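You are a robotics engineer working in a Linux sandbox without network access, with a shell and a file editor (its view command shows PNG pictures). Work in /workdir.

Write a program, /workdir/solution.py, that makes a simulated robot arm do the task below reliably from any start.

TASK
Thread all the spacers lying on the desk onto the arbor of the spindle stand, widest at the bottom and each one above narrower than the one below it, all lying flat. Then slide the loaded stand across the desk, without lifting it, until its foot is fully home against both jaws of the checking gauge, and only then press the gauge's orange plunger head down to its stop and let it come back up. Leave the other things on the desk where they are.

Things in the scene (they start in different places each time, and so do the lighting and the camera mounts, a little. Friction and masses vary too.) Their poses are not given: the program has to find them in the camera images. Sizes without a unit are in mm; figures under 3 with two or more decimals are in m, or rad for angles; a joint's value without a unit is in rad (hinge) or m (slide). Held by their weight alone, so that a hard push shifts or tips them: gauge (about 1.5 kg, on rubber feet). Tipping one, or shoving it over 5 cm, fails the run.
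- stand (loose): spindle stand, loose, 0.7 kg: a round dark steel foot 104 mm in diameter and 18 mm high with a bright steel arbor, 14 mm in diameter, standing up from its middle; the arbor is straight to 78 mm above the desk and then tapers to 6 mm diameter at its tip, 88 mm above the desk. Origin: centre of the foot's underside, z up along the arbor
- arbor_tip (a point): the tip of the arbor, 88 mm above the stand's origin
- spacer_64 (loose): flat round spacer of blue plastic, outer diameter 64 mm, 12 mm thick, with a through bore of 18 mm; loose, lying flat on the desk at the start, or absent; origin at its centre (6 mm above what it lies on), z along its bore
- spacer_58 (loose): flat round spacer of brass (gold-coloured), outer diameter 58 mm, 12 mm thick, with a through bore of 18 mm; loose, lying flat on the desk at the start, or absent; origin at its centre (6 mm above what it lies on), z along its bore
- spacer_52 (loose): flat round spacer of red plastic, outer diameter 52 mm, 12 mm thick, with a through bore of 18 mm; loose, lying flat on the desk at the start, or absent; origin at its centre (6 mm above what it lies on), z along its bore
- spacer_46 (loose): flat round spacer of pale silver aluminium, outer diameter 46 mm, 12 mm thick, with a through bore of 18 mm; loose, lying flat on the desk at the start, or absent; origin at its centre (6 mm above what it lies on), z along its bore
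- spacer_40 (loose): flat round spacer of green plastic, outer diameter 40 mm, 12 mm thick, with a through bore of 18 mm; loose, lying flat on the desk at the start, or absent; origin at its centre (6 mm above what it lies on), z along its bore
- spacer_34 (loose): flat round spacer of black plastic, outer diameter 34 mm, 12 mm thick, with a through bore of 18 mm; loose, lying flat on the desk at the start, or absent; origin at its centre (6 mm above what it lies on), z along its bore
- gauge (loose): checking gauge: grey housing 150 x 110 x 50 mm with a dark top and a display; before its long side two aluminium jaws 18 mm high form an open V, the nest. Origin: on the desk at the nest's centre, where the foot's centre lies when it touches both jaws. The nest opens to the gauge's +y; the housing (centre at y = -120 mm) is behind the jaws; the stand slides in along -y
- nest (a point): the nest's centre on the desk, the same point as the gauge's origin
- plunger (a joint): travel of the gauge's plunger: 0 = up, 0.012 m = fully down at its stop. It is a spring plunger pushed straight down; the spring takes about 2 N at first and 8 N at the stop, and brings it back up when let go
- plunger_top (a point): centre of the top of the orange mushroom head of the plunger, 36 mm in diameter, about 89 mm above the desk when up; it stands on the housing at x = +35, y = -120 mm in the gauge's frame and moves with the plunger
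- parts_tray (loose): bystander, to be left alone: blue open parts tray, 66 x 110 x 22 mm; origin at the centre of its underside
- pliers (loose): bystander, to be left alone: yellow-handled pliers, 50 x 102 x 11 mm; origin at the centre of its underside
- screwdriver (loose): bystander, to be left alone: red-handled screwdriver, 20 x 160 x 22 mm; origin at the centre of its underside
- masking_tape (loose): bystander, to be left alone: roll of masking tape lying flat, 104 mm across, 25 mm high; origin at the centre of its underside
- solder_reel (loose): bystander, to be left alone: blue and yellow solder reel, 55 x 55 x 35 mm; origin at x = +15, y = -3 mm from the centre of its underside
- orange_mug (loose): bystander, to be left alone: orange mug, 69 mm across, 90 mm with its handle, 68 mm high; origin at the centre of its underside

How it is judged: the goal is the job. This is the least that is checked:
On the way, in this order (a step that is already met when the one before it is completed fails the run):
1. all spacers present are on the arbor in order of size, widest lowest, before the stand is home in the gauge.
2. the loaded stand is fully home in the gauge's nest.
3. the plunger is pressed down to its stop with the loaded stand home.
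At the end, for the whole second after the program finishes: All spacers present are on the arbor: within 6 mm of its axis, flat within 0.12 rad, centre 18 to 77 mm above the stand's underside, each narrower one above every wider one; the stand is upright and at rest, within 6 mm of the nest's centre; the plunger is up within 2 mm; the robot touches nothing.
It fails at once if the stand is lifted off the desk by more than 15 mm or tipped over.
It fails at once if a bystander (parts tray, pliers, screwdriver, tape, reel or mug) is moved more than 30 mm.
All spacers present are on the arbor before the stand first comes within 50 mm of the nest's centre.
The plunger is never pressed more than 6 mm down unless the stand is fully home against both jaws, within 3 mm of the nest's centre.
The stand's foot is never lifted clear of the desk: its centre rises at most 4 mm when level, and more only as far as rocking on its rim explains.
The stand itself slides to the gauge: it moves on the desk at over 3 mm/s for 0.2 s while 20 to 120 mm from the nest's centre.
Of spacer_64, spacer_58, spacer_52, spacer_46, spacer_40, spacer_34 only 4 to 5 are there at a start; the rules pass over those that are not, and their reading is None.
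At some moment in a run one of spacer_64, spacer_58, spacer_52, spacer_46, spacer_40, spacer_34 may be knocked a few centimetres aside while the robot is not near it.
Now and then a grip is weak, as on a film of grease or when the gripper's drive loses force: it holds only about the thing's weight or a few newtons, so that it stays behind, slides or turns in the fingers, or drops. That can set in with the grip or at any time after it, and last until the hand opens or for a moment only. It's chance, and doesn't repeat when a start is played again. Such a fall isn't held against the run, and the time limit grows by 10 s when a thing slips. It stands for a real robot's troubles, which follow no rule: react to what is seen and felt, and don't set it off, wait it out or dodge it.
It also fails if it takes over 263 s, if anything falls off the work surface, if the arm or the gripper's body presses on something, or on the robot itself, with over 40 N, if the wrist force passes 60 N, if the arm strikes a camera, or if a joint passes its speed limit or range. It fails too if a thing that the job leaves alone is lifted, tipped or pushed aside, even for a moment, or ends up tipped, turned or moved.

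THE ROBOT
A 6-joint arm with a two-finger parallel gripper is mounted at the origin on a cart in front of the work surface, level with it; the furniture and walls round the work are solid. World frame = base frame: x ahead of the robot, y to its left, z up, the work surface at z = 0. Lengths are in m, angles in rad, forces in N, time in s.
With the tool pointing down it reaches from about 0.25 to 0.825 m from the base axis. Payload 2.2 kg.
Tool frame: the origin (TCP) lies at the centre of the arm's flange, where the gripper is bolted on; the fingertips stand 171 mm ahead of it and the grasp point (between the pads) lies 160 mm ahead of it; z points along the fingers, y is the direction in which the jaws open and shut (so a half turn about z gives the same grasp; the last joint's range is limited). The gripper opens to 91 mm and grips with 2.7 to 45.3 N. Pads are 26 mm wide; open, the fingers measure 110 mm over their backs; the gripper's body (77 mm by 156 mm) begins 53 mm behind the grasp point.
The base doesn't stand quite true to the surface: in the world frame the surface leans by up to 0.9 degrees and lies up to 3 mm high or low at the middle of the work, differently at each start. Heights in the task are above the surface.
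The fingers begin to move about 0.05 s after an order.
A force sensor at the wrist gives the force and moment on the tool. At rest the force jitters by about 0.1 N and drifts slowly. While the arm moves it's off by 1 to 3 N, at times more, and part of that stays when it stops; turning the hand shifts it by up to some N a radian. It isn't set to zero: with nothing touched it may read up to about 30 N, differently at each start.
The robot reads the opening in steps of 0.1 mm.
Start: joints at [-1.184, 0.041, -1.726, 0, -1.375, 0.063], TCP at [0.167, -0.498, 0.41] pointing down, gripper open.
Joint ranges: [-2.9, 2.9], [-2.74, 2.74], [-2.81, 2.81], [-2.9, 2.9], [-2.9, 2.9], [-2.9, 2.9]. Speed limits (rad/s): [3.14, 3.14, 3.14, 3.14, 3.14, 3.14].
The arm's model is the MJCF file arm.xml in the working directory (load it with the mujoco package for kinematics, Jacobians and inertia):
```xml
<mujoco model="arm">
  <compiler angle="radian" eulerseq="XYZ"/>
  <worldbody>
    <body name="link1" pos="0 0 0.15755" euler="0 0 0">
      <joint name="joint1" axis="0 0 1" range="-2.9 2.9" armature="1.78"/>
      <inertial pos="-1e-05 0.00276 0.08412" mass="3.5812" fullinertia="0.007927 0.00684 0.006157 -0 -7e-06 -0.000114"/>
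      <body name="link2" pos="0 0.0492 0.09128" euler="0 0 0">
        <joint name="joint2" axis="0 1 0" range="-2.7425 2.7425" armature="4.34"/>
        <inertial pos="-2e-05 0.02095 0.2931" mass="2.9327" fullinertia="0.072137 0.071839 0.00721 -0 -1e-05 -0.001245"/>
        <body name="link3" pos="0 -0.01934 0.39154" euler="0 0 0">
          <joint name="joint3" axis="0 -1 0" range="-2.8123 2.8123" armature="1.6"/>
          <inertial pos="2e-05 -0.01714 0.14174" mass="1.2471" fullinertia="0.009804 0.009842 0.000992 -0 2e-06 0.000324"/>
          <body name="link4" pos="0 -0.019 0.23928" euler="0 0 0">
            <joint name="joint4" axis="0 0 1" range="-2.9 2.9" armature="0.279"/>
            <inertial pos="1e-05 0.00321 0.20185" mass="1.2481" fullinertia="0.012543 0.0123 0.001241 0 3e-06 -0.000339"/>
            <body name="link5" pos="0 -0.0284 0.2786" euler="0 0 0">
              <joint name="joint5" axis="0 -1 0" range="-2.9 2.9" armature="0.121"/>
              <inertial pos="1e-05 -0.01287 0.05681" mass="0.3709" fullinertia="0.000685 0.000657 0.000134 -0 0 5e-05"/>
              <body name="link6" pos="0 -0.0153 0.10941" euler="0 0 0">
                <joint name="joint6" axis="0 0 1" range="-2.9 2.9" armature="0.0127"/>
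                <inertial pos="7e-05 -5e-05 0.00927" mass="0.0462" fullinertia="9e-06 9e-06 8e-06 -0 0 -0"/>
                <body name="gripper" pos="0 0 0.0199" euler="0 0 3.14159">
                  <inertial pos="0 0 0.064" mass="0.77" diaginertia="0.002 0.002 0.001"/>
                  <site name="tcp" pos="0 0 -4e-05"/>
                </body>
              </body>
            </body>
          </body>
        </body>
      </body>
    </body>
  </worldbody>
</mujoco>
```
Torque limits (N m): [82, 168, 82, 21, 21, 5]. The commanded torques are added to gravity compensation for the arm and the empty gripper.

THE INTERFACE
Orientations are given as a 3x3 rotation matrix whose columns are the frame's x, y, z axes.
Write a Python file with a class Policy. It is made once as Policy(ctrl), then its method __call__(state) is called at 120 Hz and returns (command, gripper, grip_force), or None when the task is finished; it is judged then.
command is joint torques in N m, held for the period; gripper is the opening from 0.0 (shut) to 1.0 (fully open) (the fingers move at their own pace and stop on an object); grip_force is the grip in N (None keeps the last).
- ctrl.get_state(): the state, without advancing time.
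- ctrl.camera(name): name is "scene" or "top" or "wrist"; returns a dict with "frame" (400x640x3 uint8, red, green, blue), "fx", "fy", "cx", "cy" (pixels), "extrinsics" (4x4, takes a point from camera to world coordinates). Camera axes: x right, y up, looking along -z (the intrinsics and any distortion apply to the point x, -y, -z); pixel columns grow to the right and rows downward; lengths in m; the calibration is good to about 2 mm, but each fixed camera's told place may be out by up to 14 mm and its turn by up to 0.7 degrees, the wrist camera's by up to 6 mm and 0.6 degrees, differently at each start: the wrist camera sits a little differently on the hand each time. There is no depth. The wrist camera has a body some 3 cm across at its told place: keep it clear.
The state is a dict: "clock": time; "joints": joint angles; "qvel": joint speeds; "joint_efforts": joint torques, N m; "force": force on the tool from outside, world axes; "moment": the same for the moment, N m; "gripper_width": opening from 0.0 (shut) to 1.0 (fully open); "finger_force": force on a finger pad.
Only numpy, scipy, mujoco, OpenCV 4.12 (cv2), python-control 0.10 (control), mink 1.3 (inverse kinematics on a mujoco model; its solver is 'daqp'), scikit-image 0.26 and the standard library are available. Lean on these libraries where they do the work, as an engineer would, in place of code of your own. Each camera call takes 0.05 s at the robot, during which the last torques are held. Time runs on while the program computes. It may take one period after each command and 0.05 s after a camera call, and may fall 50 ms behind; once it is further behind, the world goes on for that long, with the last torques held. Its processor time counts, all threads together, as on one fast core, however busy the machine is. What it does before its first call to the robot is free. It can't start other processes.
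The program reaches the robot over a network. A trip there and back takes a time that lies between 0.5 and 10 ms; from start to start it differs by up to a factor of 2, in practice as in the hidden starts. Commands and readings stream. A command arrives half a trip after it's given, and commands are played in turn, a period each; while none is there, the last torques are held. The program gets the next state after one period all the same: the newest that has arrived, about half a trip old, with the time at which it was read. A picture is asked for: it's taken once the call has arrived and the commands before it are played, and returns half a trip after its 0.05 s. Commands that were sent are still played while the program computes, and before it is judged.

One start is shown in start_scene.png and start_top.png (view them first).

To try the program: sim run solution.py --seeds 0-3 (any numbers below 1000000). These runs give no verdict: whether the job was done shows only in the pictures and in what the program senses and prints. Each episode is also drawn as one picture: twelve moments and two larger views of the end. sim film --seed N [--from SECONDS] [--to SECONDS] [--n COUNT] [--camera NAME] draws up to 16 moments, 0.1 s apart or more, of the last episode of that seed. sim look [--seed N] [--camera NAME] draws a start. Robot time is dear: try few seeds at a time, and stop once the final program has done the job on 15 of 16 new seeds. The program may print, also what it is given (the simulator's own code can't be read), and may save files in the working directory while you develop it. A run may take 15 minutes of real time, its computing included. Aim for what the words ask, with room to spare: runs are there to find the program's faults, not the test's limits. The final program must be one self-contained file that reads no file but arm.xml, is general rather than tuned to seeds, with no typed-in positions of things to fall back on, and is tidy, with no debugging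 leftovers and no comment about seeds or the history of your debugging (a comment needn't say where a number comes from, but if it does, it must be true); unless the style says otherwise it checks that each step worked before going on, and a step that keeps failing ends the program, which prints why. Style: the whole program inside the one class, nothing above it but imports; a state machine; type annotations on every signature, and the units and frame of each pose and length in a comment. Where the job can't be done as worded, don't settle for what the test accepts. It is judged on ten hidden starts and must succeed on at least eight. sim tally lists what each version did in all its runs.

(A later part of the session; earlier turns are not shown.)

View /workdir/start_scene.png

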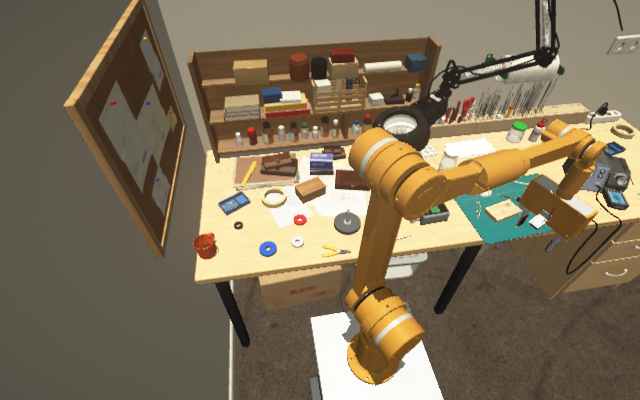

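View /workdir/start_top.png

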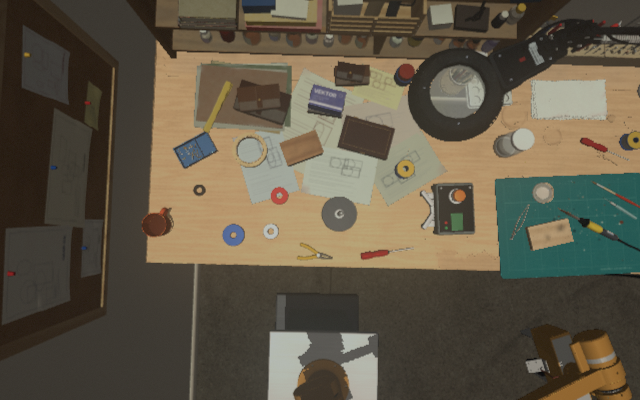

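```bash
cd /workdir; cat > solution.py <<'E'
import enum
from collections import Counter
from dataclasses import dataclass, field
from typing import Any, Generator

import cv2
import mujoco
import numpy as np
from scipy.optimize import least_squares
from scipy.spatial.transform import Rotation


class Policy:
    """Threads the spacers on the stand, slides it into the gauge and presses the plunger.

    A state machine: each state is a generator that yields once per control period and
    returns the next state. The top camera gives rough places; the wrist camera, calibrated
    on the stand, gives exact ones; the force sensor ends every move that ends in contact.

    Units are m, rad, N and s. Places are in the world frame unless a comment says otherwise.
    A hand pose is [x, y, z, yaw, tilt]: the point between the fingertips, the heading of the
    tool's x axis (the camera's side), and how far the fingers lean from straight down that way.
    A thing's pose is [x, y, z, yaw] of the centre of its underside (the gauge: of its origin).
    An outline has a row [x, y, z, nx, ny, wall] per point of an edge, in the thing's frame:
    the point (m), the edge's outward normal, and the height of the wall below the edge (m).
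    """

    class State(enum.Enum):
        FIND = enum.auto()
        CALIBRATE = enum.auto()
        SURVEY = enum.auto()
        LOCATE = enum.auto()
        GRASP = enum.auto()
        CARRY = enum.auto()
        SET_DOWN = enum.auto()
        THREAD = enum.auto()
        CHECK_STACK = enum.auto()
        CHECK_NEST = enum.auto()
        SLIDE = enum.auto()
        PRESS = enum.auto()
        CHECK_PLUNGER = enum.auto()
        DONE = enum.auto()

    class Failure(Exception):
        """The job cannot go on; the message says why."""

    @dataclass
    class View:
        """A picture, and the camera that took it."""
        rgb: np.ndarray
        log: np.ndarray     # log of the colours, so that edges in shadow count as much as in light
        focal: np.ndarray   # px
        centre: np.ndarray  # px
        told: np.ndarray    # 4x4, camera to world, as reported (m)
        pose: np.ndarray    # 4x4, camera to world, as calibrated (m)
        rows: int           # px; the rows from here down are hidden by the hand
        edges: dict = field(default_factory=dict)  # cache of rectified edge maps

        def project(self, points: np.ndarray, pose: np.ndarray | None = None) -> np.ndarray:
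            """World points (m) to pixels."""
            pose = self.pose if pose is None else pose
            local = (points - pose[:3, 3]) @ pose[:3, :3]
            return self.centre + self.focal * local[..., :2] * [-1, 1] / local[..., 2:]

        def sees(self, pixels: np.ndarray) -> np.ndarray:
            return ((pixels > 2) & (pixels < [self.rgb.shape[1] - 3, self.rows - 3])).all(-1)

    @dataclass
    class Fit:
        """An outline laid on a picture."""
        pose: np.ndarray  # thing's pose, world frame (m, rad)
        scale: float      # apparent size over nominal size
        support: float    # share of the outline that lies on an edge in the picture

    Step = Generator[None, None, Any]

    # The things (m; heights are above the desk). Spacers go by their diameter in mm.
    SPACERS = (64, 58, 52, 46, 40, 34)
    FEWEST_SPACERS = 4
    THICKNESS = 0.012
    BORE_RADIUS = 0.009
    FOOT_RADIUS = 0.052
    FOOT_HEIGHT = 0.018
    ARBOR_HEIGHT = 0.088
    MUG_RADIUS = 0.0345
    MUG_REACH = 0.056  # from its axis to the end of its handle
    MUG_HEIGHT = 0.068
    PLUNGER = np.array([0.035, -0.120, 0.089])  # top of the head when up, gauge frame
    PLUNGER_RADIUS = 0.018
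    PLUNGER_TRAVEL = 0.012

    # The hand (m, tool frame).
    TIP = 0.171            # flange to fingertips
    PALM = 0.064           # fingertips to the gripper's body
    BODY_HALF = np.array([0.0385, 0.078])
    PAD_HALF = 0.013
    FINGER_THICKNESS = 0.010
    STROKE = 0.091
    CLEAR_ROWS = 248       # px; wrist picture rows that the fingers leave free

    # How the job is done (m, rad, N).
    CRUISE = 0.115         # fingertip height that clears the arbor, the plunger and the mug
    CARRY_HEIGHT = 0.045   # fingertip height that takes a held spacer over the flat things
    GRIP_HEIGHT = 0.0035   # fingertips above the underside of a held spacer
    FINGER_GAP = 0.007     # between an open finger and the spacer
    GRIP_FORCE = 30.0
    CONTACT = 4.5          # change of force that counts as a touch
    COLLISION = 30.0       # change of force that ends the job
    PUSH_OPENING = 0.046   # the two fingertips cradle the foot's rim
    PUSH_HEIGHT = 0.008
    PUSH_TILT = 0.2        # keeps the gripper's body behind the stack
    RUN_UP = 0.045         # straight last stretch into the nest
    HOME_TOLERANCE = 0.0012
    PRESS_FORCE = 14.0     # well over the spring's force at the stop
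    TRIES = 5

    # The servo.
    PERIOD = 1 / 120
    BANDWIDTH = 24.0                                       # rad/s
    EXTRA_STIFFNESS = np.array([0, 0, 0, 60, 40, 6.0])     # N m/rad, for the light wrist joints
    COULOMB = np.array([3.6, 8.5, 6.5, 1.3, 1.42, 0.315])  # N m, first guess; adapted on the way
    VISCOUS = np.array([2.0, 6.5, 3.2, 1.0, 0.8, 0.23])    # N m s/rad
    TORQUE_LIMIT = np.array([82, 168, 82, 21, 21, 5.0])    # N m

    def __init__(self, ctrl: Any) -> None:
        cv2.setNumThreads(1)
        self.ctrl = ctrl
        self.model = mujoco.MjModel.from_xml_path("arm.xml")
        self.model.opt.gravity[:] = 0  # the robot compensates gravity itself
        self.data = mujoco.MjData(self.model)
        self.gauge_outline = self._gauge_outline()
        self.foot_outline = self._circle(self.FOOT_RADIUS, self.FOOT_HEIGHT, self.FOOT_HEIGHT, 96)

        state = ctrl.get_state()
        self.force = np.array(state["force"])  # N, world axes, smoothed, with the sensor's offset
        self._read(state)
        self.target = np.r_[self.tip, np.arctan2(self.axes[1, 0], self.axes[0, 0]), 0]  # hand pose
        self.speed = np.zeros(5)         # of the target, per s
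        self.acceleration = np.zeros(5)  # of the target, per s^2
        self.integral = np.zeros(6)      # N m
        self.coulomb = self.COULOMB.copy()
        self.resting = False             # no torque: the joints' friction holds the arm still
        self.opening = self.STROKE       # m, ordered

        # Wrist camera in the tool frame (m) as told, and its error: a shift (m) and a rotation
        # vector (rad) in the camera's frame.
        self.mount = np.zeros(3)
        self.mount_error = np.zeros(6)
        self.plane = np.zeros(3)         # desk as seen: height at the origin (m), x and y slopes
        self.feel = 0.0                  # m, felt height of the desk over its seen height
        self.sightings: list[tuple[str, Policy.View, np.ndarray, float]] = []  # name, view, px, m
        self.landmarks: dict[str, np.ndarray] = {}  # xy (m) of the things sighted
        self.touches: list[np.ndarray] = []         # points (m) where the fingertips met the desk

        self.stand = np.zeros(2)                    # xy (m)
        self.gauge = np.zeros(4)                    # thing's pose
        self.mug: np.ndarray | None = None          # xy (m)
        self.hints: list[np.ndarray] = []           # xy (m) of what the top camera took for spacers
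        self.loose: dict[int, np.ndarray] = {}      # xy (m) of the spacers still to thread
        self.clearing: dict[int, np.ndarray] = {}   # xy (m) where each last lay flat on the desk
        self.stacked = 0
        self.leaning = False                        # the spacer in turn lies on something else
        self.grasp_yaw = 0.0
        self.blocked_yaws: list[float] = []
        self.held = np.zeros(2)                     # m, spacer's centre from the fingertips, world axes
        self.head_before = np.zeros(2)              # xy (m) where the plunger's head showed unpressed
        self.setbacks: Counter[str] = Counter()
        self.state = self.State.FIND
        self.machine = self._run()

    def __call__(self, state: dict) -> tuple[np.ndarray, float, float] | None:
        self._read(state)
        try:
            next(self.machine)
        except StopIteration:
            return None
        torque = np.zeros(6) if self.resting else self._servo()
        return torque, self.opening / self.STROKE, self.GRIP_FORCE

    # ------------------------------------------------------------------ state machine

    def _run(self) -> Step:
        handlers = {
            self.State.FIND: self._find,
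            self.State.CALIBRATE: self._calibrate,
            self.State.SURVEY: self._survey,
            self.State.LOCATE: self._locate,
            self.State.GRASP: self._grasp,
            self.State.CARRY: self._carry,
            self.State.SET_DOWN: self._set_down,
            self.State.THREAD: self._thread,
            self.State.CHECK_STACK: self._check_stack,
            self.State.CHECK_NEST: self._check_nest,
            self.State.SLIDE: self._slide,
            self.State.PRESS: self._press,
            self.State.CHECK_PLUNGER: self._check_plunger,
        }
        try:
            while self.state is not self.State.DONE:
                self.state = yield from handlers[self.state]()
            print(f"Done: {self.stacked} spacers threaded, stand home, plunger pressed and up.")
        except self.Failure as failure:
            print(f"Stopped in {self.state.name}: {failure}")
        yield from self._rest()

    def _retry(self, why: str, state: State) -> State:
        """Notes a setback and names the state to go on from; ends the job if it keeps coming."""
        self.setbacks[why] += 1
        if self.setbacks[why] >= self.TRIES:
            raise self.Failure(f"{why} ({self.TRIES} times)")
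        print(f"{self.clock:.1f} s: {why}; trying again")
        return state

    @property
    def size(self) -> int:
        """Diameter (mm) of the spacer whose turn it is."""
        return max(self.loose)

    @property
    def radius(self) -> float:
        """Radius (m) of the spacer whose turn it is."""
        return self.size / 2000

    def _find(self) -> Step:
        """Rough places of everything, from the top camera."""
        view = yield from self._picture("top")
        centre, half = view.pose[:2, 3], 0.55  # m, the square searched
        stands = [pose for score, pose in self._peaks(view, self.foot_outline, centre, half, 0.003)
                  if score > 0.6 and self._is_foot(view, pose)]
        score, self.gauge = self._match_turned(view, self.gauge_outline, centre, half, 0.004,
                                               np.radians(np.arange(-180, 180, 6)))
        self.hints = [pose[:2] for size in self.SPACERS
                      for pose in self._spacers(view, size, centre, half, 0.002, 0.5)[:1]]
        rim = self._circle(self.MUG_RADIUS, self.MUG_HEIGHT, 0, 64)
        mugs = [pose for score, pose in self._peaks(view, rim, centre, half, 0.003)
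                if score > 0.5 and self._is_mug(view, pose)]
        if not stands or not self.hints or score < 0.35:
            return self._retry("the top camera shows no stand, gauge or spacers", self.State.FIND)
        self.stand = stands[0][:2]
        self.mug = mugs[0][:2] if mugs else None
        view = yield from self._picture("wrist")
        self.mount = self.axes.T @ (view.told[:3, 3] - self.tip) + [0, 0, self.TIP]
        return self.State.CALIBRATE

    def _calibrate(self) -> Step:
        """Finds the wrist camera's true mount by viewing the stand's foot from several sides."""
        rough = self.stand.copy()
        self.sightings.clear()
        # Yaw, tilt (rad); the camera's height and its place ahead of and beside the stand (m).
        for yaw, tilt, height, ahead, beside in ((-1.3, 0, 0.36, 0.04, 0), (-1.3, 0, 0.27, 0.025, -0.06),
                                                 (0, 0, 0.38, 0.04, 0.10), (1.3, 0, 0.27, 0.025, 0),
                                                 (0, 0.35, 0.30, 0, 0), (0, 0, 0.27, 0.025, 0)):
            spot = self.stand + self._turn(yaw) @ [ahead, beside]
            view = yield from self._look(spot, height, yaw, tilt)
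            fit = self._fit_foot(view, self.stand, 0.05)
            if fit is not None:
                self.stand = fit.pose[:2]
                self._sight("stand", view, fit.pose, self.FOOT_HEIGHT)
        if len(self.sightings) < 5 or self._adjust() > 1.0:
            return self._retry("the wrist camera's calibration does not add up", self.State.CALIBRATE)
        self.stand = self.landmarks["stand"]
        top_error = self.stand - rough
        self.gauge[:2] += top_error
        self.hints = [hint + top_error for hint in self.hints]
        if self.mug is not None:
            self.mug = self.mug + top_error
        return self.State.SURVEY

    def _survey(self) -> Step:
        """Settles which spacers are there, with two wrist pictures of each group of hints."""
        hints = np.array(self.hints)
        while len(hints):
            middle = hints[np.argmin(np.linalg.norm(hints - np.median(hints, axis=0), axis=1))]
            near = np.linalg.norm(hints - middle, axis=1) < 0.3
            centre = (hints[near].min(0) + hints[near].max(0)) / 2
            hints = hints[~near]
            for beside in (-0.07, 0.07):
                view = yield from self._look(centre + [0.07, beside], 0.44, 0)
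                for size in self.SPACERS:
                    for pose in self._spacers(view, size, centre, 0.28, 0.0015, 0.62)[:1]:
                        fit = self._fit(view, self._ring(size), pose)
                        self.loose[size] = fit.pose[:2]
                        self._sight(f"spacer {size}", view, fit.pose, self.THICKNESS)
        if len(self.loose) < self.FEWEST_SPACERS:
            return self._retry("too few spacers are to be seen", self.State.SURVEY)
        self._adjust()
        self.clearing = dict(self.loose)
        return self.State.LOCATE

    def _locate(self) -> Step:
        """Measures the widest loose spacer from straight above, hunting for it if it has moved."""
        view = yield from self._look(self.loose[self.size] + [0.01, 0], 0.27, 0)
        pose = self._spot(view, self.loose[self.size], 0.08, 0.001)
        if pose is None:
            yield from self._hunt()
            return self._retry(f"spacer {self.size} was not where expected", self.State.LOCATE)
        moved = np.linalg.norm(pose[:2] - self.loose[self.size])
        self.loose[self.size] = pose[:2]
        if moved > 0.012:
            return self._retry(f"spacer {self.size} has moved", self.State.LOCATE)
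        fit = self._fit(view, self._ring(self.size), self._on_desk(pose[:2]))
        on_foot = np.linalg.norm(pose[:2] - self.stand) < self.FOOT_RADIUS + self.radius - 0.003
        self.leaning = on_foot or fit.support < 0.6
        if not self.leaning:
            self.loose[self.size] = self.clearing[self.size] = fit.pose[:2]
        self.grasp_yaw = self._free_yaw(view)
        return self.State.GRASP

    def _hunt(self) -> Step:
        """Looks for the spacer ever more widely, and notes where it shows."""
        for centre in (self.loose[self.size], self.clearing[self.size], self.stand):
            view = yield from self._look(centre + [0.06, 0], 0.44, 0)
            pose = self._spot(view, centre, 0.28, 0.0015)
            if pose is not None:
                self.loose[self.size] = pose[:2]
                return
        yield from self._travel(np.r_[0.3 * self.stand / np.linalg.norm(self.stand), 0.25, 0, 0])
        view = yield from self._picture("top")
        pose = self._spot(view, view.pose[:2, 3], 0.55, 0.002)
        if pose is not None:
            self.loose[self.size] = pose[:2]

    def _grasp(self) -> Step:
        """Feels for the desk with a finger each side of the spacer, backs off a little, and grips."""
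        place = self.loose[self.size]
        desk = self._felt(place)
        self.opening = 2 * (self.radius + self.FINGER_GAP)
        yield from self._travel(np.r_[place, desk + (0.08 if self.leaning else 0.03), self.grasp_yaw, 0])
        touched = yield from self._lower(desk + 0.005, 0.022)
        if not touched:
            touched = yield from self._lower(desk - 0.008, 0.008)
        if not touched or (self.tip[2] > desk + 0.006 and not self.leaning):
            self.blocked_yaws.append(self.grasp_yaw)
            return self._retry(f"the fingers did not meet the desk at spacer {self.size}", self.State.LOCATE)
        if not self.leaning:
            self.touches.append(self.tip.copy())
        yield from self._move_z(self.tip[2] + (0.0015 if self.leaning else self.GRIP_HEIGHT))
        yield from self._set_fingers(0)
        if not self._holding():
            self.blocked_yaws.append(self.grasp_yaw)
            yield from self._let_go()
            return self._retry(f"the grip missed spacer {self.size}", self.State.LOCATE)
        return self.State.SET_DOWN if self.leaning else self.State.CARRY

    def _carry(self) -> Step:
        """Takes the spacer to the stand's side, and measures there how it sits in the fingers."""
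        away = self.target[:2] - self.stand
        distance = np.linalg.norm(away)
        beside = self.stand + away * min(1, (self.FOOT_RADIUS + self.radius + 0.02) / distance)
        height = self._felt(beside) + self.CARRY_HEIGHT
        for goal in (np.r_[self.target[:2], height], np.r_[beside, height]):
            yield from self._move(np.r_[goal, self.target[3:]], 0.2)
            if not self._holding():
                return self._dropped()
        view = yield from self._picture("wrist")
        view.rows = view.rgb.shape[0]
        expected = np.r_[self.tip - [0, 0, self.GRIP_HEIGHT + self.feel], 0]
        ring = self._ring(self.size)
        fit = self._fit(view, ring, self._peaks(view, ring, expected[:2], 0.05, 0.0005, expected[2])[0][1])
        self.held = fit.pose[:2] - self.tip[:2]
        if not self._holding():
            return self._dropped()
        if fit.support < 0.45 or np.linalg.norm(self.held) > 0.003:
            return self._retry(f"spacer {self.size} has shifted in the fingers", self.State.SET_DOWN)
        return self.State.THREAD

    def _dropped(self) -> State:
        self.loose[self.size] = self.lost_at
        return self._retry(f"spacer {self.size} slipped from the fingers", self.State.LOCATE)

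    def _set_down(self) -> Step:
        """Lays a badly held spacer on a clear part of the desk, to take it afresh."""
        place = self.clearing[self.size]
        desk = self._felt(place)
        over_stand = np.linalg.norm(self.target[:2] - self.stand) < self.FOOT_RADIUS + self.radius
        yield from self._move_z(desk + (self.CRUISE if over_stand else self.CARRY_HEIGHT + 0.01))
        yield from self._move(np.r_[place, self.target[2:]], 0.2)
        if not self._holding():
            return self._dropped()
        yield from self._move_z(desk + self.CARRY_HEIGHT)
        yield from self._lower(desk + 0.002, 0.02)
        yield from self._let_go()
        self.loose[self.size] = place
        return self._retry(f"spacer {self.size} had to be laid down", self.State.LOCATE)

    def _thread(self) -> Step:
        """Lowers the spacer over the arbor to just above the stack, and lets go."""
        desk = self._felt(self.stand)
        arbor = self.stand - self.plane[1:] * self.ARBOR_HEIGHT / 2  # xy (m), halfway up
        tip_level = desk + self.ARBOR_HEIGHT + self.GRIP_HEIGHT      # m, fingertips as the bore meets it
        yield from self._move_z(tip_level + 0.012)
        if not self._holding():
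            return self._dropped()
        yield from self._move(np.r_[arbor - self.held, self.target[2:]], 0.2)
        stack = self.FOOT_HEIGHT + self.stacked * self.THICKNESS
        release = desk + max(stack + self.GRIP_HEIGHT + 0.002, self.ARBOR_HEIGHT - self.PALM + 0.004)
        if (yield from self._lower(tip_level - 0.014, 0.02, 6.0)):
            return self._retry(f"spacer {self.size} caught on the arbor's tip", self.State.SET_DOWN)
        yield from self._lower(release, 0.035, 6.0)
        yield from self._let_go()
        return self.State.CHECK_STACK

    def _check_stack(self) -> Step:
        """Sees from above that the spacer now tops the stack, and where the stand is."""
        yaw = self.target[3]
        view = yield from self._look(self.stand + self._turn(yaw) @ [0.018, 0], 0.28, yaw)
        self._adjust()
        view.pose = self._corrected(view.told, self.mount_error)
        foot = self._fit_foot(view, self.stand, 0.04)
        if foot is not None:
            self.stand = foot.pose[:2]
        seat = self._on_desk(self.stand) + [0, 0, self.FOOT_HEIGHT + self.stacked * self.THICKNESS, 0]
        rim = self._circle(self.radius, self.THICKNESS, self.THICKNESS, 64)
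        fit = self._fit(view, rim, seat)
        if (fit.support < 0.5 or np.linalg.norm(fit.pose[:2] - self.stand) > 0.004
                or not self._has_colour(view, self.size, fit.pose)):
            self.loose[self.size] = self.lost_at
            return self._retry(f"spacer {self.size} is not on the arbor", self.State.LOCATE)
        if foot is None:
            return self._retry("the stand's foot cannot be made out", self.State.CHECK_STACK)
        del self.loose[self.size]
        self.stacked += 1
        self.blocked_yaws.clear()
        return self.State.LOCATE if self.loose else self.State.CHECK_NEST

    def _check_nest(self) -> Step:
        """Measures the gauge, and the stand if it is near; goes on to the plunger once it is home."""
        view = yield from self._view_gauge()
        _, rough = self._match_turned(view, self.gauge_outline, self.gauge[:2], 0.22, 0.002,
                                      self.gauge[3] + np.radians(np.arange(-8, 9, 2)))
        fit = self._fit(view, self.gauge_outline, rough)
        if fit.support < 0.45:
            return self._retry("the gauge cannot be made out", self.State.CHECK_NEST)
        self.gauge = fit.pose
        if np.linalg.norm(self.stand - self.gauge[:2]) < 2 * self.RUN_UP:
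            foot = self._fit_foot(view, self.stand, 0.05)
            if foot is None:
                return self._retry("the stand's foot cannot be made out", self.State.CHECK_NEST)
            self.stand = foot.pose[:2]
        if np.linalg.norm(self.stand - self.gauge[:2]) > self.HOME_TOLERANCE:
            self.setbacks["pushes"] += 1
            if self.setbacks["pushes"] > self.TRIES + 1:
                raise self.Failure("the stand does not go home in the nest")
            return self.State.SLIDE
        self.head_before = self._fit_head(view).pose[:2]
        return self.State.PRESS

    def _slide(self) -> Step:
        """Pushes the foot with both fingertips: to the nest's mouth, or from there home."""
        mouth = self._turn(self.gauge[3]) @ [0, 1]
        across, out = (self.stand - self.gauge[:2]) @ self._turn(self.gauge[3])  # m, gauge frame
        homing = out < 2 * self.RUN_UP and abs(across) < 0.004 + 0.3 * out
        goal = self.gauge[:2] + (0 if homing else self.RUN_UP) * mouth
        way = -mouth if homing and out < 0.01 else (goal - self.stand) / np.linalg.norm(goal - self.stand)
        attitude = np.array([np.arctan2(way[1], way[0]), self.PUSH_TILT])
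        behind = (np.sqrt(self.FOOT_RADIUS ** 2 - (self.PUSH_OPENING / 2) ** 2)
                  + self.PAD_HALF * np.cos(self.PUSH_TILT))  # m, fingertips from the foot's centre

        def pushing(short: float) -> np.ndarray:
            """Hand pose that has the foot so far (m) short of the goal."""
            place = goal - (behind + short) * way
            return np.r_[place, self._felt(place) + self.PUSH_HEIGHT, attitude]

        distance = (goal - self.stand) @ way
        start = pushing(distance + 0.01)
        self.opening = self.PUSH_OPENING
        yield from self._travel(start + [0, 0, 0.025, 0, 0])
        if (yield from self._lower(start[2], 0.02)):
            return self._retry("the fingers came down on something behind the stand", self.State.CHECK_NEST)
        yield from self._move(pushing(max(distance - 0.002, 0.004)), 0.02)
        if homing:
            yield from self._move(pushing(0.004), 0.04)
            yield from self._creep(pushing(-0.003), 0.004, self.CONTACT, sliding=distance > 0.008)
        else:
            yield from self._move(pushing(0), 0.07)
        self.stand = self.tip[:2] + behind * way
        yield from self._move(self.target - np.r_[0.012 * way, 0, 0, 0], 0.05)
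        return self.State.CHECK_NEST

    def _press(self) -> Step:
        """Presses the plunger with shut fingers until the force shows its stop, and lets it up."""
        place = self.gauge[:2] + self._turn(self.gauge[3]) @ self.PLUNGER[:2]
        top = self._felt(place) + self.PLUNGER[2]
        yaw = np.arctan2(place[1], place[0]) - 2.5  # the camera on the robot's side, clear of the clutter
        self.opening = 0.0
        yield from self._travel(np.r_[self.target[:2], top + 0.04, yaw, 0])
        yield from self._travel(np.r_[place, top + 0.008, yaw, 0])
        stopped = yield from self._lower(top - self.PLUNGER_TRAVEL - 0.006, 0.008, self.PRESS_FORCE)
        yield from self._wait(0.4)
        depth = top - self.tip[2]
        yield from self._move_z(top + 0.008, 0.025)
        yield from self._travel(np.r_[self.gauge[:2], top + 0.04, yaw, 0])
        if not stopped or depth < self.PLUNGER_TRAVEL - 0.004:
            return self._retry("the plunger's stop was not felt", self.State.CHECK_NEST)
        return self.State.CHECK_PLUNGER

    def _check_plunger(self) -> Step:
        """Sees that the head is up again (seen at a slant, it shifts with height) and the stand home."""
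        view = yield from self._view_gauge()
        gauge = self._fit(view, self.gauge_outline, self.gauge)
        foot = self._fit_foot(view, self.stand, 0.05)
        if foot is None or np.linalg.norm(foot.pose[:2] - gauge.pose[:2]) > 2 * self.HOME_TOLERANCE:
            return self._retry("the stand is no longer home", self.State.CHECK_NEST)
        shift = self._fit_head(view).pose[:2] - self.head_before - (gauge.pose - self.gauge)[:2]
        if np.linalg.norm(shift) > 0.001:
            return self._retry("the plunger has not come back up", self.State.CHECK_PLUNGER)
        return self.State.DONE

    # ------------------------------------------------------------------ geometry

    @staticmethod
    def _turn(yaw: float) -> np.ndarray:
        return np.array([[np.cos(yaw), -np.sin(yaw)], [np.sin(yaw), np.cos(yaw)]])

    @staticmethod
    def _attitude(yaw: float, tilt: float) -> np.ndarray:
        """The tool's axes in the world frame."""
        return Rotation.from_euler("ZYX", [yaw, -tilt, np.pi]).as_matrix()

    def _on_desk(self, place: np.ndarray) -> np.ndarray:
        """Pose of a thing that lies on the desk at xy (m), as the wrist camera has it."""
        return np.r_[place, self.plane @ np.r_[1, place], 0]

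    def _felt(self, place: np.ndarray) -> float:
        """z (m) at which the fingertips meet the desk at xy (m)."""
        return self._on_desk(place)[2] + self.feel

    def _free_yaw(self, view: View) -> float:
        """The yaw of grasp that leaves the fingers and the gripper's body the most room."""
        place = self.loose[self.size]
        # Discs (xy, radius; m) in the way of the fingers, and of the body.
        low = [(xy, size / 2000) for size, xy in self.loose.items() if size != self.size]
        low.append((self.stand, self.FOOT_RADIUS))
        tall = [(self.stand, 0.025)] + ([] if self.mug is None else [(self.mug, self.MUG_REACH)])
        span = np.array([self.PAD_HALF, self.radius + self.FINGER_GAP + self.FINGER_THICKNESS])
        # Where the fingers come down, with a margin (m, hand's axes).
        prints = np.array([[x, side * y] for x in np.linspace(-1, 1, 9) * (span[0] + 0.004)
                           for y in np.linspace(self.radius + 0.005, span[1] + 0.004, 5) for side in (-1, 1)])

        def cost(yaw: float) -> float:
            turn = self._turn(yaw)
            total = 0.05 * abs(yaw) + sum(np.cos(yaw - other) ** 8 for other in self.blocked_yaws)
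            for discs, half in ((low, span), (tall, self.BODY_HALF)):
                for xy, radius in discs:
                    room = np.linalg.norm(np.maximum(np.abs((xy - place) @ turn) - half, 0)) - radius
                    total += max(0.0, 1 - room / 0.012)
            points = np.c_[place + prints @ turn.T, np.full(len(prints), self._on_desk(place)[2] + 0.006)]
            return total + 4 * np.mean(self._hsv(self._sample(view.rgb, view.project(points)))[:, 1] > 0.75)

        return float(min(np.radians(np.arange(-90, 91, 10)), key=cost))

    # ------------------------------------------------------------------ outlines

    @staticmethod
    def _circle(radius: float, height: float, wall: float, count: int) -> np.ndarray:
        """Outline of a round edge (m); a negative radius makes it a hole."""
        angles = np.linspace(0, 2 * np.pi, count, endpoint=False)
        normals = np.c_[np.cos(angles), np.sin(angles)]
        return np.c_[radius * normals, np.full(count, height), normals, np.full(count, wall)]

    def _ring(self, size: int) -> np.ndarray:
        """Outline of a spacer's upper face."""
        return np.vstack([self._circle(size / 2000, self.THICKNESS, self.THICKNESS, 64),
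                          self._circle(-self.BORE_RADIUS, self.THICKNESS, self.THICKNESS, 32)])

    def _gauge_outline(self) -> np.ndarray:
        """The dark top, the display and the faces of the jaws (m, gauge frame)."""
        def line(start: np.ndarray, end: np.ndarray, height: float, wall: float) -> np.ndarray:
            count = int(np.linalg.norm(end - start) / 0.002)
            along = (end - start) / np.linalg.norm(end - start)
            points = np.linspace(start, end, count + 2)[1:-1]
            return np.c_[points, np.tile([height, along[1], -along[0], wall], (count, 1))]

        lines = []
        for centre, half in (((0, -0.12), (0.0675, 0.0505)), ((-0.039, -0.12), (0.0255, 0.0172))):
            corners = np.array([[1, -1], [1, 1], [-1, 1], [-1, -1]]) * half + centre
            lines += [line(corners[i - 1], corners[i], 0.0505, 0) for i in range(4)]
        for angle, start, end in ((np.radians(35), 0.024, -0.02), (np.radians(-35), 0.02, -0.024)):
            ends = np.array([[start, -self.FOOT_RADIUS], [end, -self.FOOT_RADIUS]]) @ self._turn(angle).T
            lines.append(line(ends[0], ends[1], self.FOOT_HEIGHT, self.FOOT_HEIGHT))
        return np.vstack(lines)

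    def _placed(self, outline: np.ndarray, pose: np.ndarray, scale: float = 1.0) -> np.ndarray:
        """An outline's points (m) in the world frame."""
        return np.c_[scale * outline[:, :2] @ self._turn(pose[3]).T, outline[:, 2]] + pose[:3]

    # ------------------------------------------------------------------ vision

    @staticmethod
    def _sample(image: np.ndarray, pixels: np.ndarray) -> np.ndarray:
        grid = pixels.reshape(-1, pixels.shape[-2], 2).astype(np.float32)
        values = cv2.remap(image, grid, None, cv2.INTER_LINEAR, borderMode=cv2.BORDER_REPLICATE)
        return values.reshape(*pixels.shape[:-1], 3)

    @staticmethod
    def _hsv(colours: np.ndarray) -> np.ndarray:
        """Hue (degrees), saturation and value (0 to 1) of 8-bit colours."""
        scaled = colours.reshape(-1, 1, 3).astype(np.float32) / 255
        return cv2.cvtColor(scaled, cv2.COLOR_RGB2HSV).reshape(colours.shape)

    def _colour(self, view: View, pose: np.ndarray, radius: float, height: float) -> np.ndarray:
        """Median colour along a circle (m) on a thing."""
        points = self._placed(self._circle(radius, height, 0, 32), pose)
        return np.median(self._sample(view.rgb, view.project(points)), axis=0)

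    def _has_colour(self, view: View, size: int, pose: np.ndarray) -> bool:
        face = self._colour(view, pose, (size / 2000 + self.BORE_RADIUS) / 2, self.THICKNESS)
        hue, saturation, value = self._hsv(face)
        return {64: 195 < hue < 250 and saturation > 0.3,
                58: 22 < hue < 70 and saturation > 0.35,
                52: (hue < 16 or hue > 335) and saturation > 0.35,
                46: saturation < 0.3 and value > 0.2,
                40: 85 < hue < 165 and saturation > 0.22,
                34: saturation < 0.45 and value < 0.5}[size]

    def _is_foot(self, view: View, pose: np.ndarray) -> bool:
        """Tells the dark foot from the roll of tape, which is as wide."""
        _, saturation, value = self._hsv(self._colour(view, pose, 0.046, self.FOOT_HEIGHT))
        return saturation < 0.3 and value < 0.6

    def _is_mug(self, view: View, pose: np.ndarray) -> bool:
        hue, saturation, _ = self._hsv(self._colour(view, pose, 0.028, self.MUG_HEIGHT))
        return hue < 25 and saturation > 0.45

    def _edge_map(self, view: View, centre: np.ndarray, half: float, step: float, z: float) -> np.ndarray:
        """Edges of the picture as laid on a level square (m): cos and sin of twice their direction."""
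        key = (*centre, half, step, round(z, 4))
        if key not in view.edges:
            ticks = np.arange(-half, half, step)
            x, y = np.meshgrid(centre[0] + ticks, centre[1] + ticks)
            pixels = view.project(np.stack([x, y, np.full_like(x, z)], axis=-1))
            image = self._sample(view.log, pixels)
            gx, gy = (cv2.Sobel(image, -1, dx, 1 - dx, scale=0.25) for dx in (1, 0))
            xx, yy, xy = (gx * gx).sum(2), (gy * gy).sum(2), (gx * gy).sum(2)
            view.edges[key] = np.stack([xx - yy, 2 * xy]) * view.sees(pixels) / (xx + yy + 0.1 ** 2)
        return view.edges[key]

    def _peaks(self, view: View, outline: np.ndarray, centre: np.ndarray, half: float, step: float,
               z: float | None = None, yaw: float = 0.0) -> list[tuple[float, np.ndarray]]:
        """Best places of an outline in a square (m) at height z or on the desk: score (to 1), pose."""
        z = self._on_desk(centre)[2] if z is None else z
        cells = np.round(outline[:, :2] @ self._turn(yaw).T / step).astype(int)
        reach = np.abs(cells).max()
        doubled = 2 * (np.arctan2(outline[:, 4], outline[:, 3]) + yaw)
        score = 0
        for level in np.unique(outline[:, 2]):
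            chosen = outline[:, 2] == level
            edge_map = self._edge_map(view, centre, half, step, z + level)
            for edges, weights in zip(edge_map, (np.cos(doubled), np.sin(doubled))):
                kernel = np.zeros((2 * reach + 1,) * 2, np.float32)
                np.add.at(kernel, tuple(reach + cells[chosen, ::-1].T), weights[chosen] / len(outline))
                score = score + cv2.filter2D(edges, -1, kernel, borderType=cv2.BORDER_CONSTANT)
        rows, columns = np.nonzero(score == cv2.dilate(score, np.ones((15, 15), np.uint8)))
        return [(float(score[rows[i], columns[i]]),
                 np.r_[centre - half + step * np.array([columns[i], rows[i]]), z, yaw])
                for i in np.argsort(-score[rows, columns])[:8]]

    def _match_turned(self, view: View, outline: np.ndarray, centre: np.ndarray, half: float,
                      step: float, yaws: np.ndarray) -> tuple[float, np.ndarray]:
        """The best score and pose of an outline on the desk, over several yaws."""
        return max((self._peaks(view, outline, centre, half, step, yaw=yaw)[0] for yaw in yaws),
                   key=lambda peak: peak[0])

    def _spacers(self, view: View, size: int, centre: np.ndarray, half: float, step: float,
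                 least: float, outline: np.ndarray | None = None) -> list[np.ndarray]:
        """Poses within reach that have this spacer's shape and colour, the best first."""
        outline = self._ring(size) if outline is None else outline
        found = []
        for score, pose in self._peaks(view, outline, centre, half, step):
            if score < least or not 0.25 < np.linalg.norm(pose[:2]) < 0.75:
                continue
            pose[2] += outline[0, 2] - self.THICKNESS
            bore, face = (self._colour(view, pose, radius, self.THICKNESS) for radius in (0.004, 0.018))
            is_reel = size == 58 and bore[0] < 0.33 * face[0]  # as yellow and as wide, but dark inside
            if self._has_colour(view, size, pose) and not is_reel:
                found.append(pose)
        return found

    def _spot(self, view: View, centre: np.ndarray, half: float, step: float) -> np.ndarray | None:
        """Pose of the spacer in turn, lying flat or else propped up on something; None if not seen."""
        ring = self._ring(self.size)
        outlines = [ring]
        for height in (0.022, 0.034, 0.046):  # m, of the middle of its upper face
            raised = ring + [0, 0, height - self.THICKNESS, 0, 0, 0]
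            outlines.append(raised)
            for heading in np.radians(np.arange(0, 180, 30)):
                axis = np.array([np.cos(heading), np.sin(heading)])
                foreshortened = raised.copy()
                foreshortened[:, :2] -= 0.12 * np.outer(ring[:, :2] @ axis, axis)
                outlines.append(foreshortened)
        for least in (0.65, 0.5):
            for outline in outlines:
                for pose in self._spacers(view, self.size, centre, half, step, least, outline):
                    if np.linalg.norm(pose[:2] - self.stand) > 0.012:
                        return pose
        return None

    def _fit(self, view: View, outline: np.ndarray, pose: np.ndarray) -> Fit:
        """Refines x, y, yaw and apparent size of an outline on the nearest edges in the picture."""
        def project(x: np.ndarray) -> np.ndarray:
            return view.project(self._placed(outline, np.r_[x[:2], pose[2], x[2]], x[3]))

        x = np.r_[pose[:2], pose[3], 1.0]
        index = np.arange(len(outline))
        for reach in (4.0, 2.5, 2.0):  # px, searched each side of the outline
            points = self._placed(outline, np.r_[x[:2], pose[2], x[2]], x[3])
            outward = np.c_[outline[:, 3:5] @ self._turn(x[2]).T, np.zeros(len(outline))]
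            pixels = view.project(points)
            along = view.project(points + 1e-4 * np.cross(outward, [0, 0, 1])) - pixels
            normal = along[:, ::-1] * [-1, 1] / np.linalg.norm(along, axis=1, keepdims=True)
            # Where a wall shows as a sliver, its two edges cannot be told apart.
            wall = np.abs(((view.project(points - outline[:, 5:] * [0, 0, 1]) - pixels) * normal).sum(1))
            facing = ((view.pose[:3, 3] - points) * outward).sum(1) > 0
            usable = view.sees(pixels) & ~(facing & (wall > 0.7) & (wall < 3.5))

            offsets = np.arange(-reach - 1, reach + 1.1, 0.5)
            profile = self._sample(view.log, pixels[:, None] + offsets[:, None] * normal[:, None])
            slope = np.linalg.norm(profile[:, 2:] - profile[:, :-2], axis=2)
            before, here, after = slope[:, :-2], slope[:, 1:-1], slope[:, 2:]
            offsets = offsets[2:-2]
            merit = np.sqrt(here) * ((here >= before) & (here > after)) * np.exp(-0.5 * (offsets / reach) ** 2)
            best = index, merit.argmax(1)
            bend = np.minimum((before - 2 * here + after)[best], -1e-6)
            edge = pixels + normal * (offsets[best[1]] + 0.25 * (before - after)[best] / bend)[:, None]
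            found = usable & (merit[best] > 0.15)

            def residuals(y: np.ndarray) -> np.ndarray:
                misses = ((project(y) - edge) * normal).sum(1)[found]
                return np.r_[misses, 10 * (y[2] - pose[3]), 10 * (y[3] - 1)]

            result = least_squares(residuals, x, loss="cauchy", f_scale=reach / 4,
                                   x_scale=[1e-3, 1e-3, 1e-2, 1e-2], max_nfev=12)
            x = result.x
        support = np.sum(np.abs(result.fun[:-2]) < 1.0) / max(usable.sum(), len(outline) / 2)
        return self.Fit(np.r_[x[:2], pose[2], x[2]], float(x[3]), float(support))

    def _fit_foot(self, view: View, near: np.ndarray, within: float) -> Fit | None:
        """The stand's foot within a distance (m) of xy (m); None if it is not seen there."""
        score, pose = self._peaks(view, self.foot_outline, near, self.FOOT_RADIUS + within, 0.001)[0]
        fit = self._fit(view, self.foot_outline, pose)
        return fit if score > 0.4 and fit.support > 0.5 else None

    def _fit_head(self, view: View) -> Fit:
        """The plunger's head, taken to be up."""
        place = self.gauge[:2] + self._turn(self.gauge[3]) @ self.PLUNGER[:2]
        rim = self._circle(self.PLUNGER_RADIUS, self.PLUNGER[2], 0, 64)
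        return self._fit(view, rim, self._peaks(view, rim, place, 0.028, 0.0007)[0][1])

    # ------------------------------------------------------------------ calibration

    @staticmethod
    def _corrected(told: np.ndarray, error: np.ndarray) -> np.ndarray:
        correction = np.eye(4)
        correction[:3, :3] = cv2.Rodrigues(error[3:])[0]
        correction[:3, 3] = error[:3]
        return told @ correction

    def _sight(self, name: str, view: View, pose: np.ndarray, height: float) -> None:
        """Keeps the pixel of the centre of a thing's upper face, so high (m) above the desk."""
        self.sightings.append((name, view, view.project(pose[:3] + [0, 0, height]), height))
        self.landmarks[name] = pose[:2]

    def _adjust(self) -> float:
        """Fits the camera's mount and the desk to all sightings and touches; gives the median miss (px)."""
        names = list(self.landmarks)
        middle = np.r_[1, self.stand]

        def residuals(x: np.ndarray) -> np.ndarray:
            error, plane, feel = x[:6], x[6:9], x[9]
            places = dict(zip(names, x[10:].reshape(-1, 2)))
            correction = self._corrected(np.eye(4), error)
            misses = [view.project(np.r_[places[name], plane @ np.r_[1, places[name]] + height],
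                                   view.told @ correction) - pixel
                      for name, view, pixel, height in self.sightings]
            felt = [(plane @ np.r_[1, point[:2]] + feel - point[2]) / 0.001 for point in self.touches]
            priors = np.r_[error[:3] / 0.02, error[3:] / 0.03, plane @ middle / 0.02, plane[1:] / 0.04,
                           feel / 0.008]
            return np.r_[np.ravel(misses), felt, priors]

        start = np.r_[self.mount_error, self.plane, self.feel, np.ravel([self.landmarks[n] for n in names])]
        result = least_squares(residuals, start, loss="soft_l1", f_scale=0.4, x_scale=1e-3, max_nfev=40)
        self.mount_error, self.plane, self.feel = result.x[:6], result.x[6:9], float(result.x[9])
        self.landmarks = dict(zip(names, result.x[10:].reshape(-1, 2)))
        return float(np.median(np.abs(result.fun[:2 * len(self.sightings)])))

    # ------------------------------------------------------------------ looking

    def _picture(self, camera: str) -> Step:
        """Takes a picture with the arm at rest; it stays so while the picture is worked on."""
        yield from self._rest()
        shot = self.ctrl.camera(camera)
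        rgb, told, on_hand = shot["frame"], np.array(shot["extrinsics"]), camera == "wrist"
        return self.View(rgb, np.log(rgb.astype(np.float32) + 20), np.array([shot["fx"], shot["fy"]]),
                         np.array([shot["cx"], shot["cy"]]), told,
                         self._corrected(told, self.mount_error) if on_hand else told,
                         self.CLEAR_ROWS if on_hand else rgb.shape[0])

    def _look(self, place: np.ndarray, height: float, yaw: float, tilt: float = 0.0) -> Step:
        """Takes a picture with the wrist camera at a height (m) over xy (m)."""
        camera = np.r_[place, self._on_desk(place)[2] + height]
        tip = camera + self._attitude(yaw, tilt) @ ([0, 0, self.TIP] - self.mount)
        yield from self._travel(np.r_[tip, yaw, tilt], self.STROKE)
        return (yield from self._picture("wrist"))

    def _view_gauge(self) -> Step:
        """A picture with both the housing and the nest in it."""
        place = self.gauge[:2] + self._turn(self.gauge[3]) @ [0.03, -0.025]
        return (yield from self._look(place, 0.35, float(self.gauge[3])))

    # ------------------------------------------------------------------ moving

    def _wait(self, duration: float) -> Step:
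        end = self.clock + duration
        while self.clock < end:
            yield

    def _rest(self) -> Step:
        yield from self._wait(0.12)
        self.resting = True
        yield from self._wait(0.06)

    def _follow(self, force_before: np.ndarray) -> Step:
        """One period of following the target, on the watch for collisions."""
        self.resting = False
        yield
        if np.linalg.norm(self.force - force_before) > self.COLLISION:
            self.target[:3] = self.tip - 0.003 * self.speed[:3] / (np.linalg.norm(self.speed[:3]) + 1e-9)
            self.speed, self.acceleration = np.zeros(5), np.zeros(5)
            raise self.Failure("the hand ran into something")

    def _move(self, goal: np.ndarray, speed: float = 0.4) -> Step:
        """Goes straight to a hand pose with minimum jerk, at no more than a speed (m/s)."""
        start, change = self.target.copy(), goal - self.target
        length, angle = np.linalg.norm(change[:3]), np.abs(change[3:]).max()
        if length < 1e-4 and angle < 1e-3:
            return
        duration = max(1.875 * length / speed, np.sqrt(4 * length), 1.1 * angle, np.sqrt(1.2 * angle), 0.3)
        yield  # the clock is stale after a picture
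        began, force_before, u = self.clock, self.force.copy(), 0.0
        while u < 1:
            u = min((self.clock - began) / duration, 1.0)
            self.target = start + change * u ** 3 * (10 - 15 * u + 6 * u * u)
            self.speed = change * 30 * (u * (1 - u)) ** 2 / duration
            self.acceleration = change * 60 * u * (1 - u) * (1 - 2 * u) / duration ** 2
            yield from self._follow(force_before)

    def _move_z(self, z: float, speed: float = 0.25) -> Step:
        yield from self._move(np.r_[self.target[:2], z, self.target[3:]], speed)

    def _travel(self, goal: np.ndarray, opening: float | None = None) -> Step:
        """Goes to a hand pose over the top of everything, setting the fingers (m) once up there."""
        clear = self._felt(goal[:2]) + self.CRUISE
        if self.target[2] < clear - 0.005:
            yield from self._move_z(clear)
        if opening is not None:
            self.opening = opening
        yield from self._move(np.r_[goal[:2], max(goal[2], clear), goal[3:]])
        yield from self._move(goal, 0.25)

    def _creep(self, goal: np.ndarray, speed: float, limit: float, sliding: bool = False) -> Step:
        """Goes slowly (m/s) towards a hand pose; stops and returns True if resisted by over a limit (N).

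        When sliding a load, the force is counted from what the first stretch takes.
        """
        yield from self._wait(0.15)
        start, change = self.target.copy(), goal - self.target
        length = np.linalg.norm(change[:3])
        way = change[:3] / max(length, 1e-9)
        began, force_before, covered, resisted = self.clock, self.force.copy(), 0.0, False
        while covered < length and not resisted:
            now = speed * min(1.0, (self.clock - began) / 0.15 + 0.1, np.sqrt((length - covered) / speed / 0.1) + 0.1)
            covered = min(covered + now * self.PERIOD, length)
            self.target, self.speed = start + change * covered / length, change * now / length
            yield from self._follow(force_before)
            if sliding and covered < 0.0015:
                force_before += 0.15 * (self.force - force_before)
            resisted = (force_before - self.force) @ way > limit
        self.speed = np.zeros(5)
        return resisted

    def _lower(self, z: float, speed: float, limit: float = CONTACT) -> Step:
        return (yield from self._creep(np.r_[self.target[:2], z, self.target[3:]], speed, limit))

    def _set_fingers(self, opening: float) -> Step:
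        """Orders an opening (m) and waits until the fingers stand still."""
        self.opening = opening
        yield from self._wait(0.15)
        for _ in range(20):
            before = self.width
            yield from self._wait(0.1)
            if abs(self.width - before) < 0.0003:
                return

    def _let_go(self) -> Step:
        yield from self._set_fingers(2 * (self.radius + self.FINGER_GAP))

    def _holding(self) -> bool:
        return abs(self.width - 2 * self.radius) < 0.004

    # ------------------------------------------------------------------ servo

    def _read(self, state: dict) -> None:
        self.clock = state["clock"]
        self.width = state["gripper_width"] * self.STROKE  # m
        self.force += 0.4 * (state["force"] - self.force)
        self.data.qpos[:], self.data.qvel[:] = state["joints"], state["qvel"]
        mujoco.mj_forward(self.model, self.data)
        self.axes = self.data.site_xmat[0].reshape(3, 3).copy()          # tool axes, world frame
        self.tip = self.data.site_xpos[0] + self.TIP * self.axes[:, 2]   # m, between the fingertips
        if state["finger_force"] > 0.05 or not hasattr(self, "lost_at"):
            self.lost_at = self.tip[:2].copy()  # xy (m) where the fingers last felt something

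    def _servo(self) -> np.ndarray:
        """Computed-torque tracking of the target, with the joints' friction fed forward."""
        jacobian, jacobian_rate = np.zeros((2, 6, 6))
        body = self.model.site_bodyid[0]
        mujoco.mj_jac(self.model, self.data, jacobian[:3], jacobian[3:], self.tip, body)
        mujoco.mj_jacDot(self.model, self.data, jacobian_rate[:3], jacobian_rate[3:], self.tip, body)
        yaw, tilt = self.target[3:]
        to_twist = np.zeros((6, 5))
        to_twist[:3, :3], to_twist[5, 3], to_twist[3:5, 4] = np.eye(3), 1, (np.sin(yaw), -np.cos(yaw))
        inverse = np.linalg.inv(jacobian)
        turn = Rotation.from_matrix(self._attitude(yaw, tilt) @ self.axes.T).as_rotvec()
        error = inverse @ np.r_[self.target[:3] - self.tip, turn]
        rate = inverse @ to_twist @ self.speed
        acceleration = inverse @ (to_twist @ self.acceleration - jacobian_rate @ rate)

        spring, rest = np.zeros((2, 6))
        mujoco.mj_mulM(self.model, self.data, spring, self.BANDWIDTH ** 2 * error)
        mujoco.mj_mulM(self.model, self.data, rest, acceleration + 1.7 * self.BANDWIDTH * (rate - self.data.qvel))
        spring += self.EXTRA_STIFFNESS * error
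        direction = np.tanh(rate / 0.002)
        self.integral = np.clip(self.integral + 4 * spring * self.PERIOD, -1.5 * self.COULOMB, 1.5 * self.COULOMB)
        self.coulomb = np.clip(self.coulomb + 2 * spring * direction * self.PERIOD,
                               0.4 * self.COULOMB, 1.8 * self.COULOMB)
        friction = self.coulomb * direction + self.VISCOUS * rate
        torque = spring + rest + self.data.qfrc_bias + self.integral + friction
        return np.clip(torque, -self.TORQUE_LIMIT, self.TORQUE_LIMIT)
E
cat > dev/off.py <<'E'
import sys,pickle,time,numpy as np,cv2
sys.path.insert(0,'.')
from solution import Policy
np.set_printoptions(precision=3,suppress=True,linewidth=170)
class C:
    def get_state(s): return dict(clock=0,joints=np.array([-1.184,0.041,-1.726,0,-1.375,0.063]),qvel=np.zeros(6),force=np.zeros(3),gripper_width=1.,finger_force=0)
def mk(shot,rows=400,pose=None):
    r=shot['frame']; E=np.array(shot['extrinsics'])
    return Policy.View(r,np.log(r.astype('f4')+20),np.array([shot['fx'],shot['fy']]),np.array([shot['cx'],shot['cy']]),E,E if pose is None else pose,rows)
if __name__=='__main__':
  L,P=pickle.load(open('dev/ex.pkl','rb')); top=P[0]; ims=[]
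  for s in range(1,31):
    p=Policy(C()); v=mk(dict(top,frame=cv2.imread(f'dev/top/{s}.png')[...,::-1].copy())); c=v.pose[:2,3]; t=time.time()
    st=[(round(sc,2),q[:2]) for sc,q in p._peaks(v,p.foot_outline,c,.55,.003) if sc>.5 and p._is_foot(v,q)]
    g=p._match_turned(v,p.gauge_outline,c,.55,.004,np.radians(np.arange(-180,180,6)))
    mg=[(round(sc,2),q[:2]) for sc,q in p._peaks(v,p._circle(.0345,.068,0,64),c,.55,.003) if sc>.4 and p._is_mug(v,q)]
    o=[];im=v.rgb[...,::-1].copy()
    for z in p.SPACERS:
        sc={tuple(q[:2]):s_ for s_,q in p._peaks(v,p._ring(z),c,.55,.002)}
        for q in p._spacers(v,z,c,.55,.002,.45):
            o.append(f'{z}:{sc[tuple(q[:2])]:.2f}'+('' if q[1]>.08 and q[0]<.62 else f'!{q[:2]}'))
    print(s,st,round(g[0],2),g[1],mg,*o,round(time.time()-t,1))
E
OMP_NUM_THREADS=1 python dev/off.py
```

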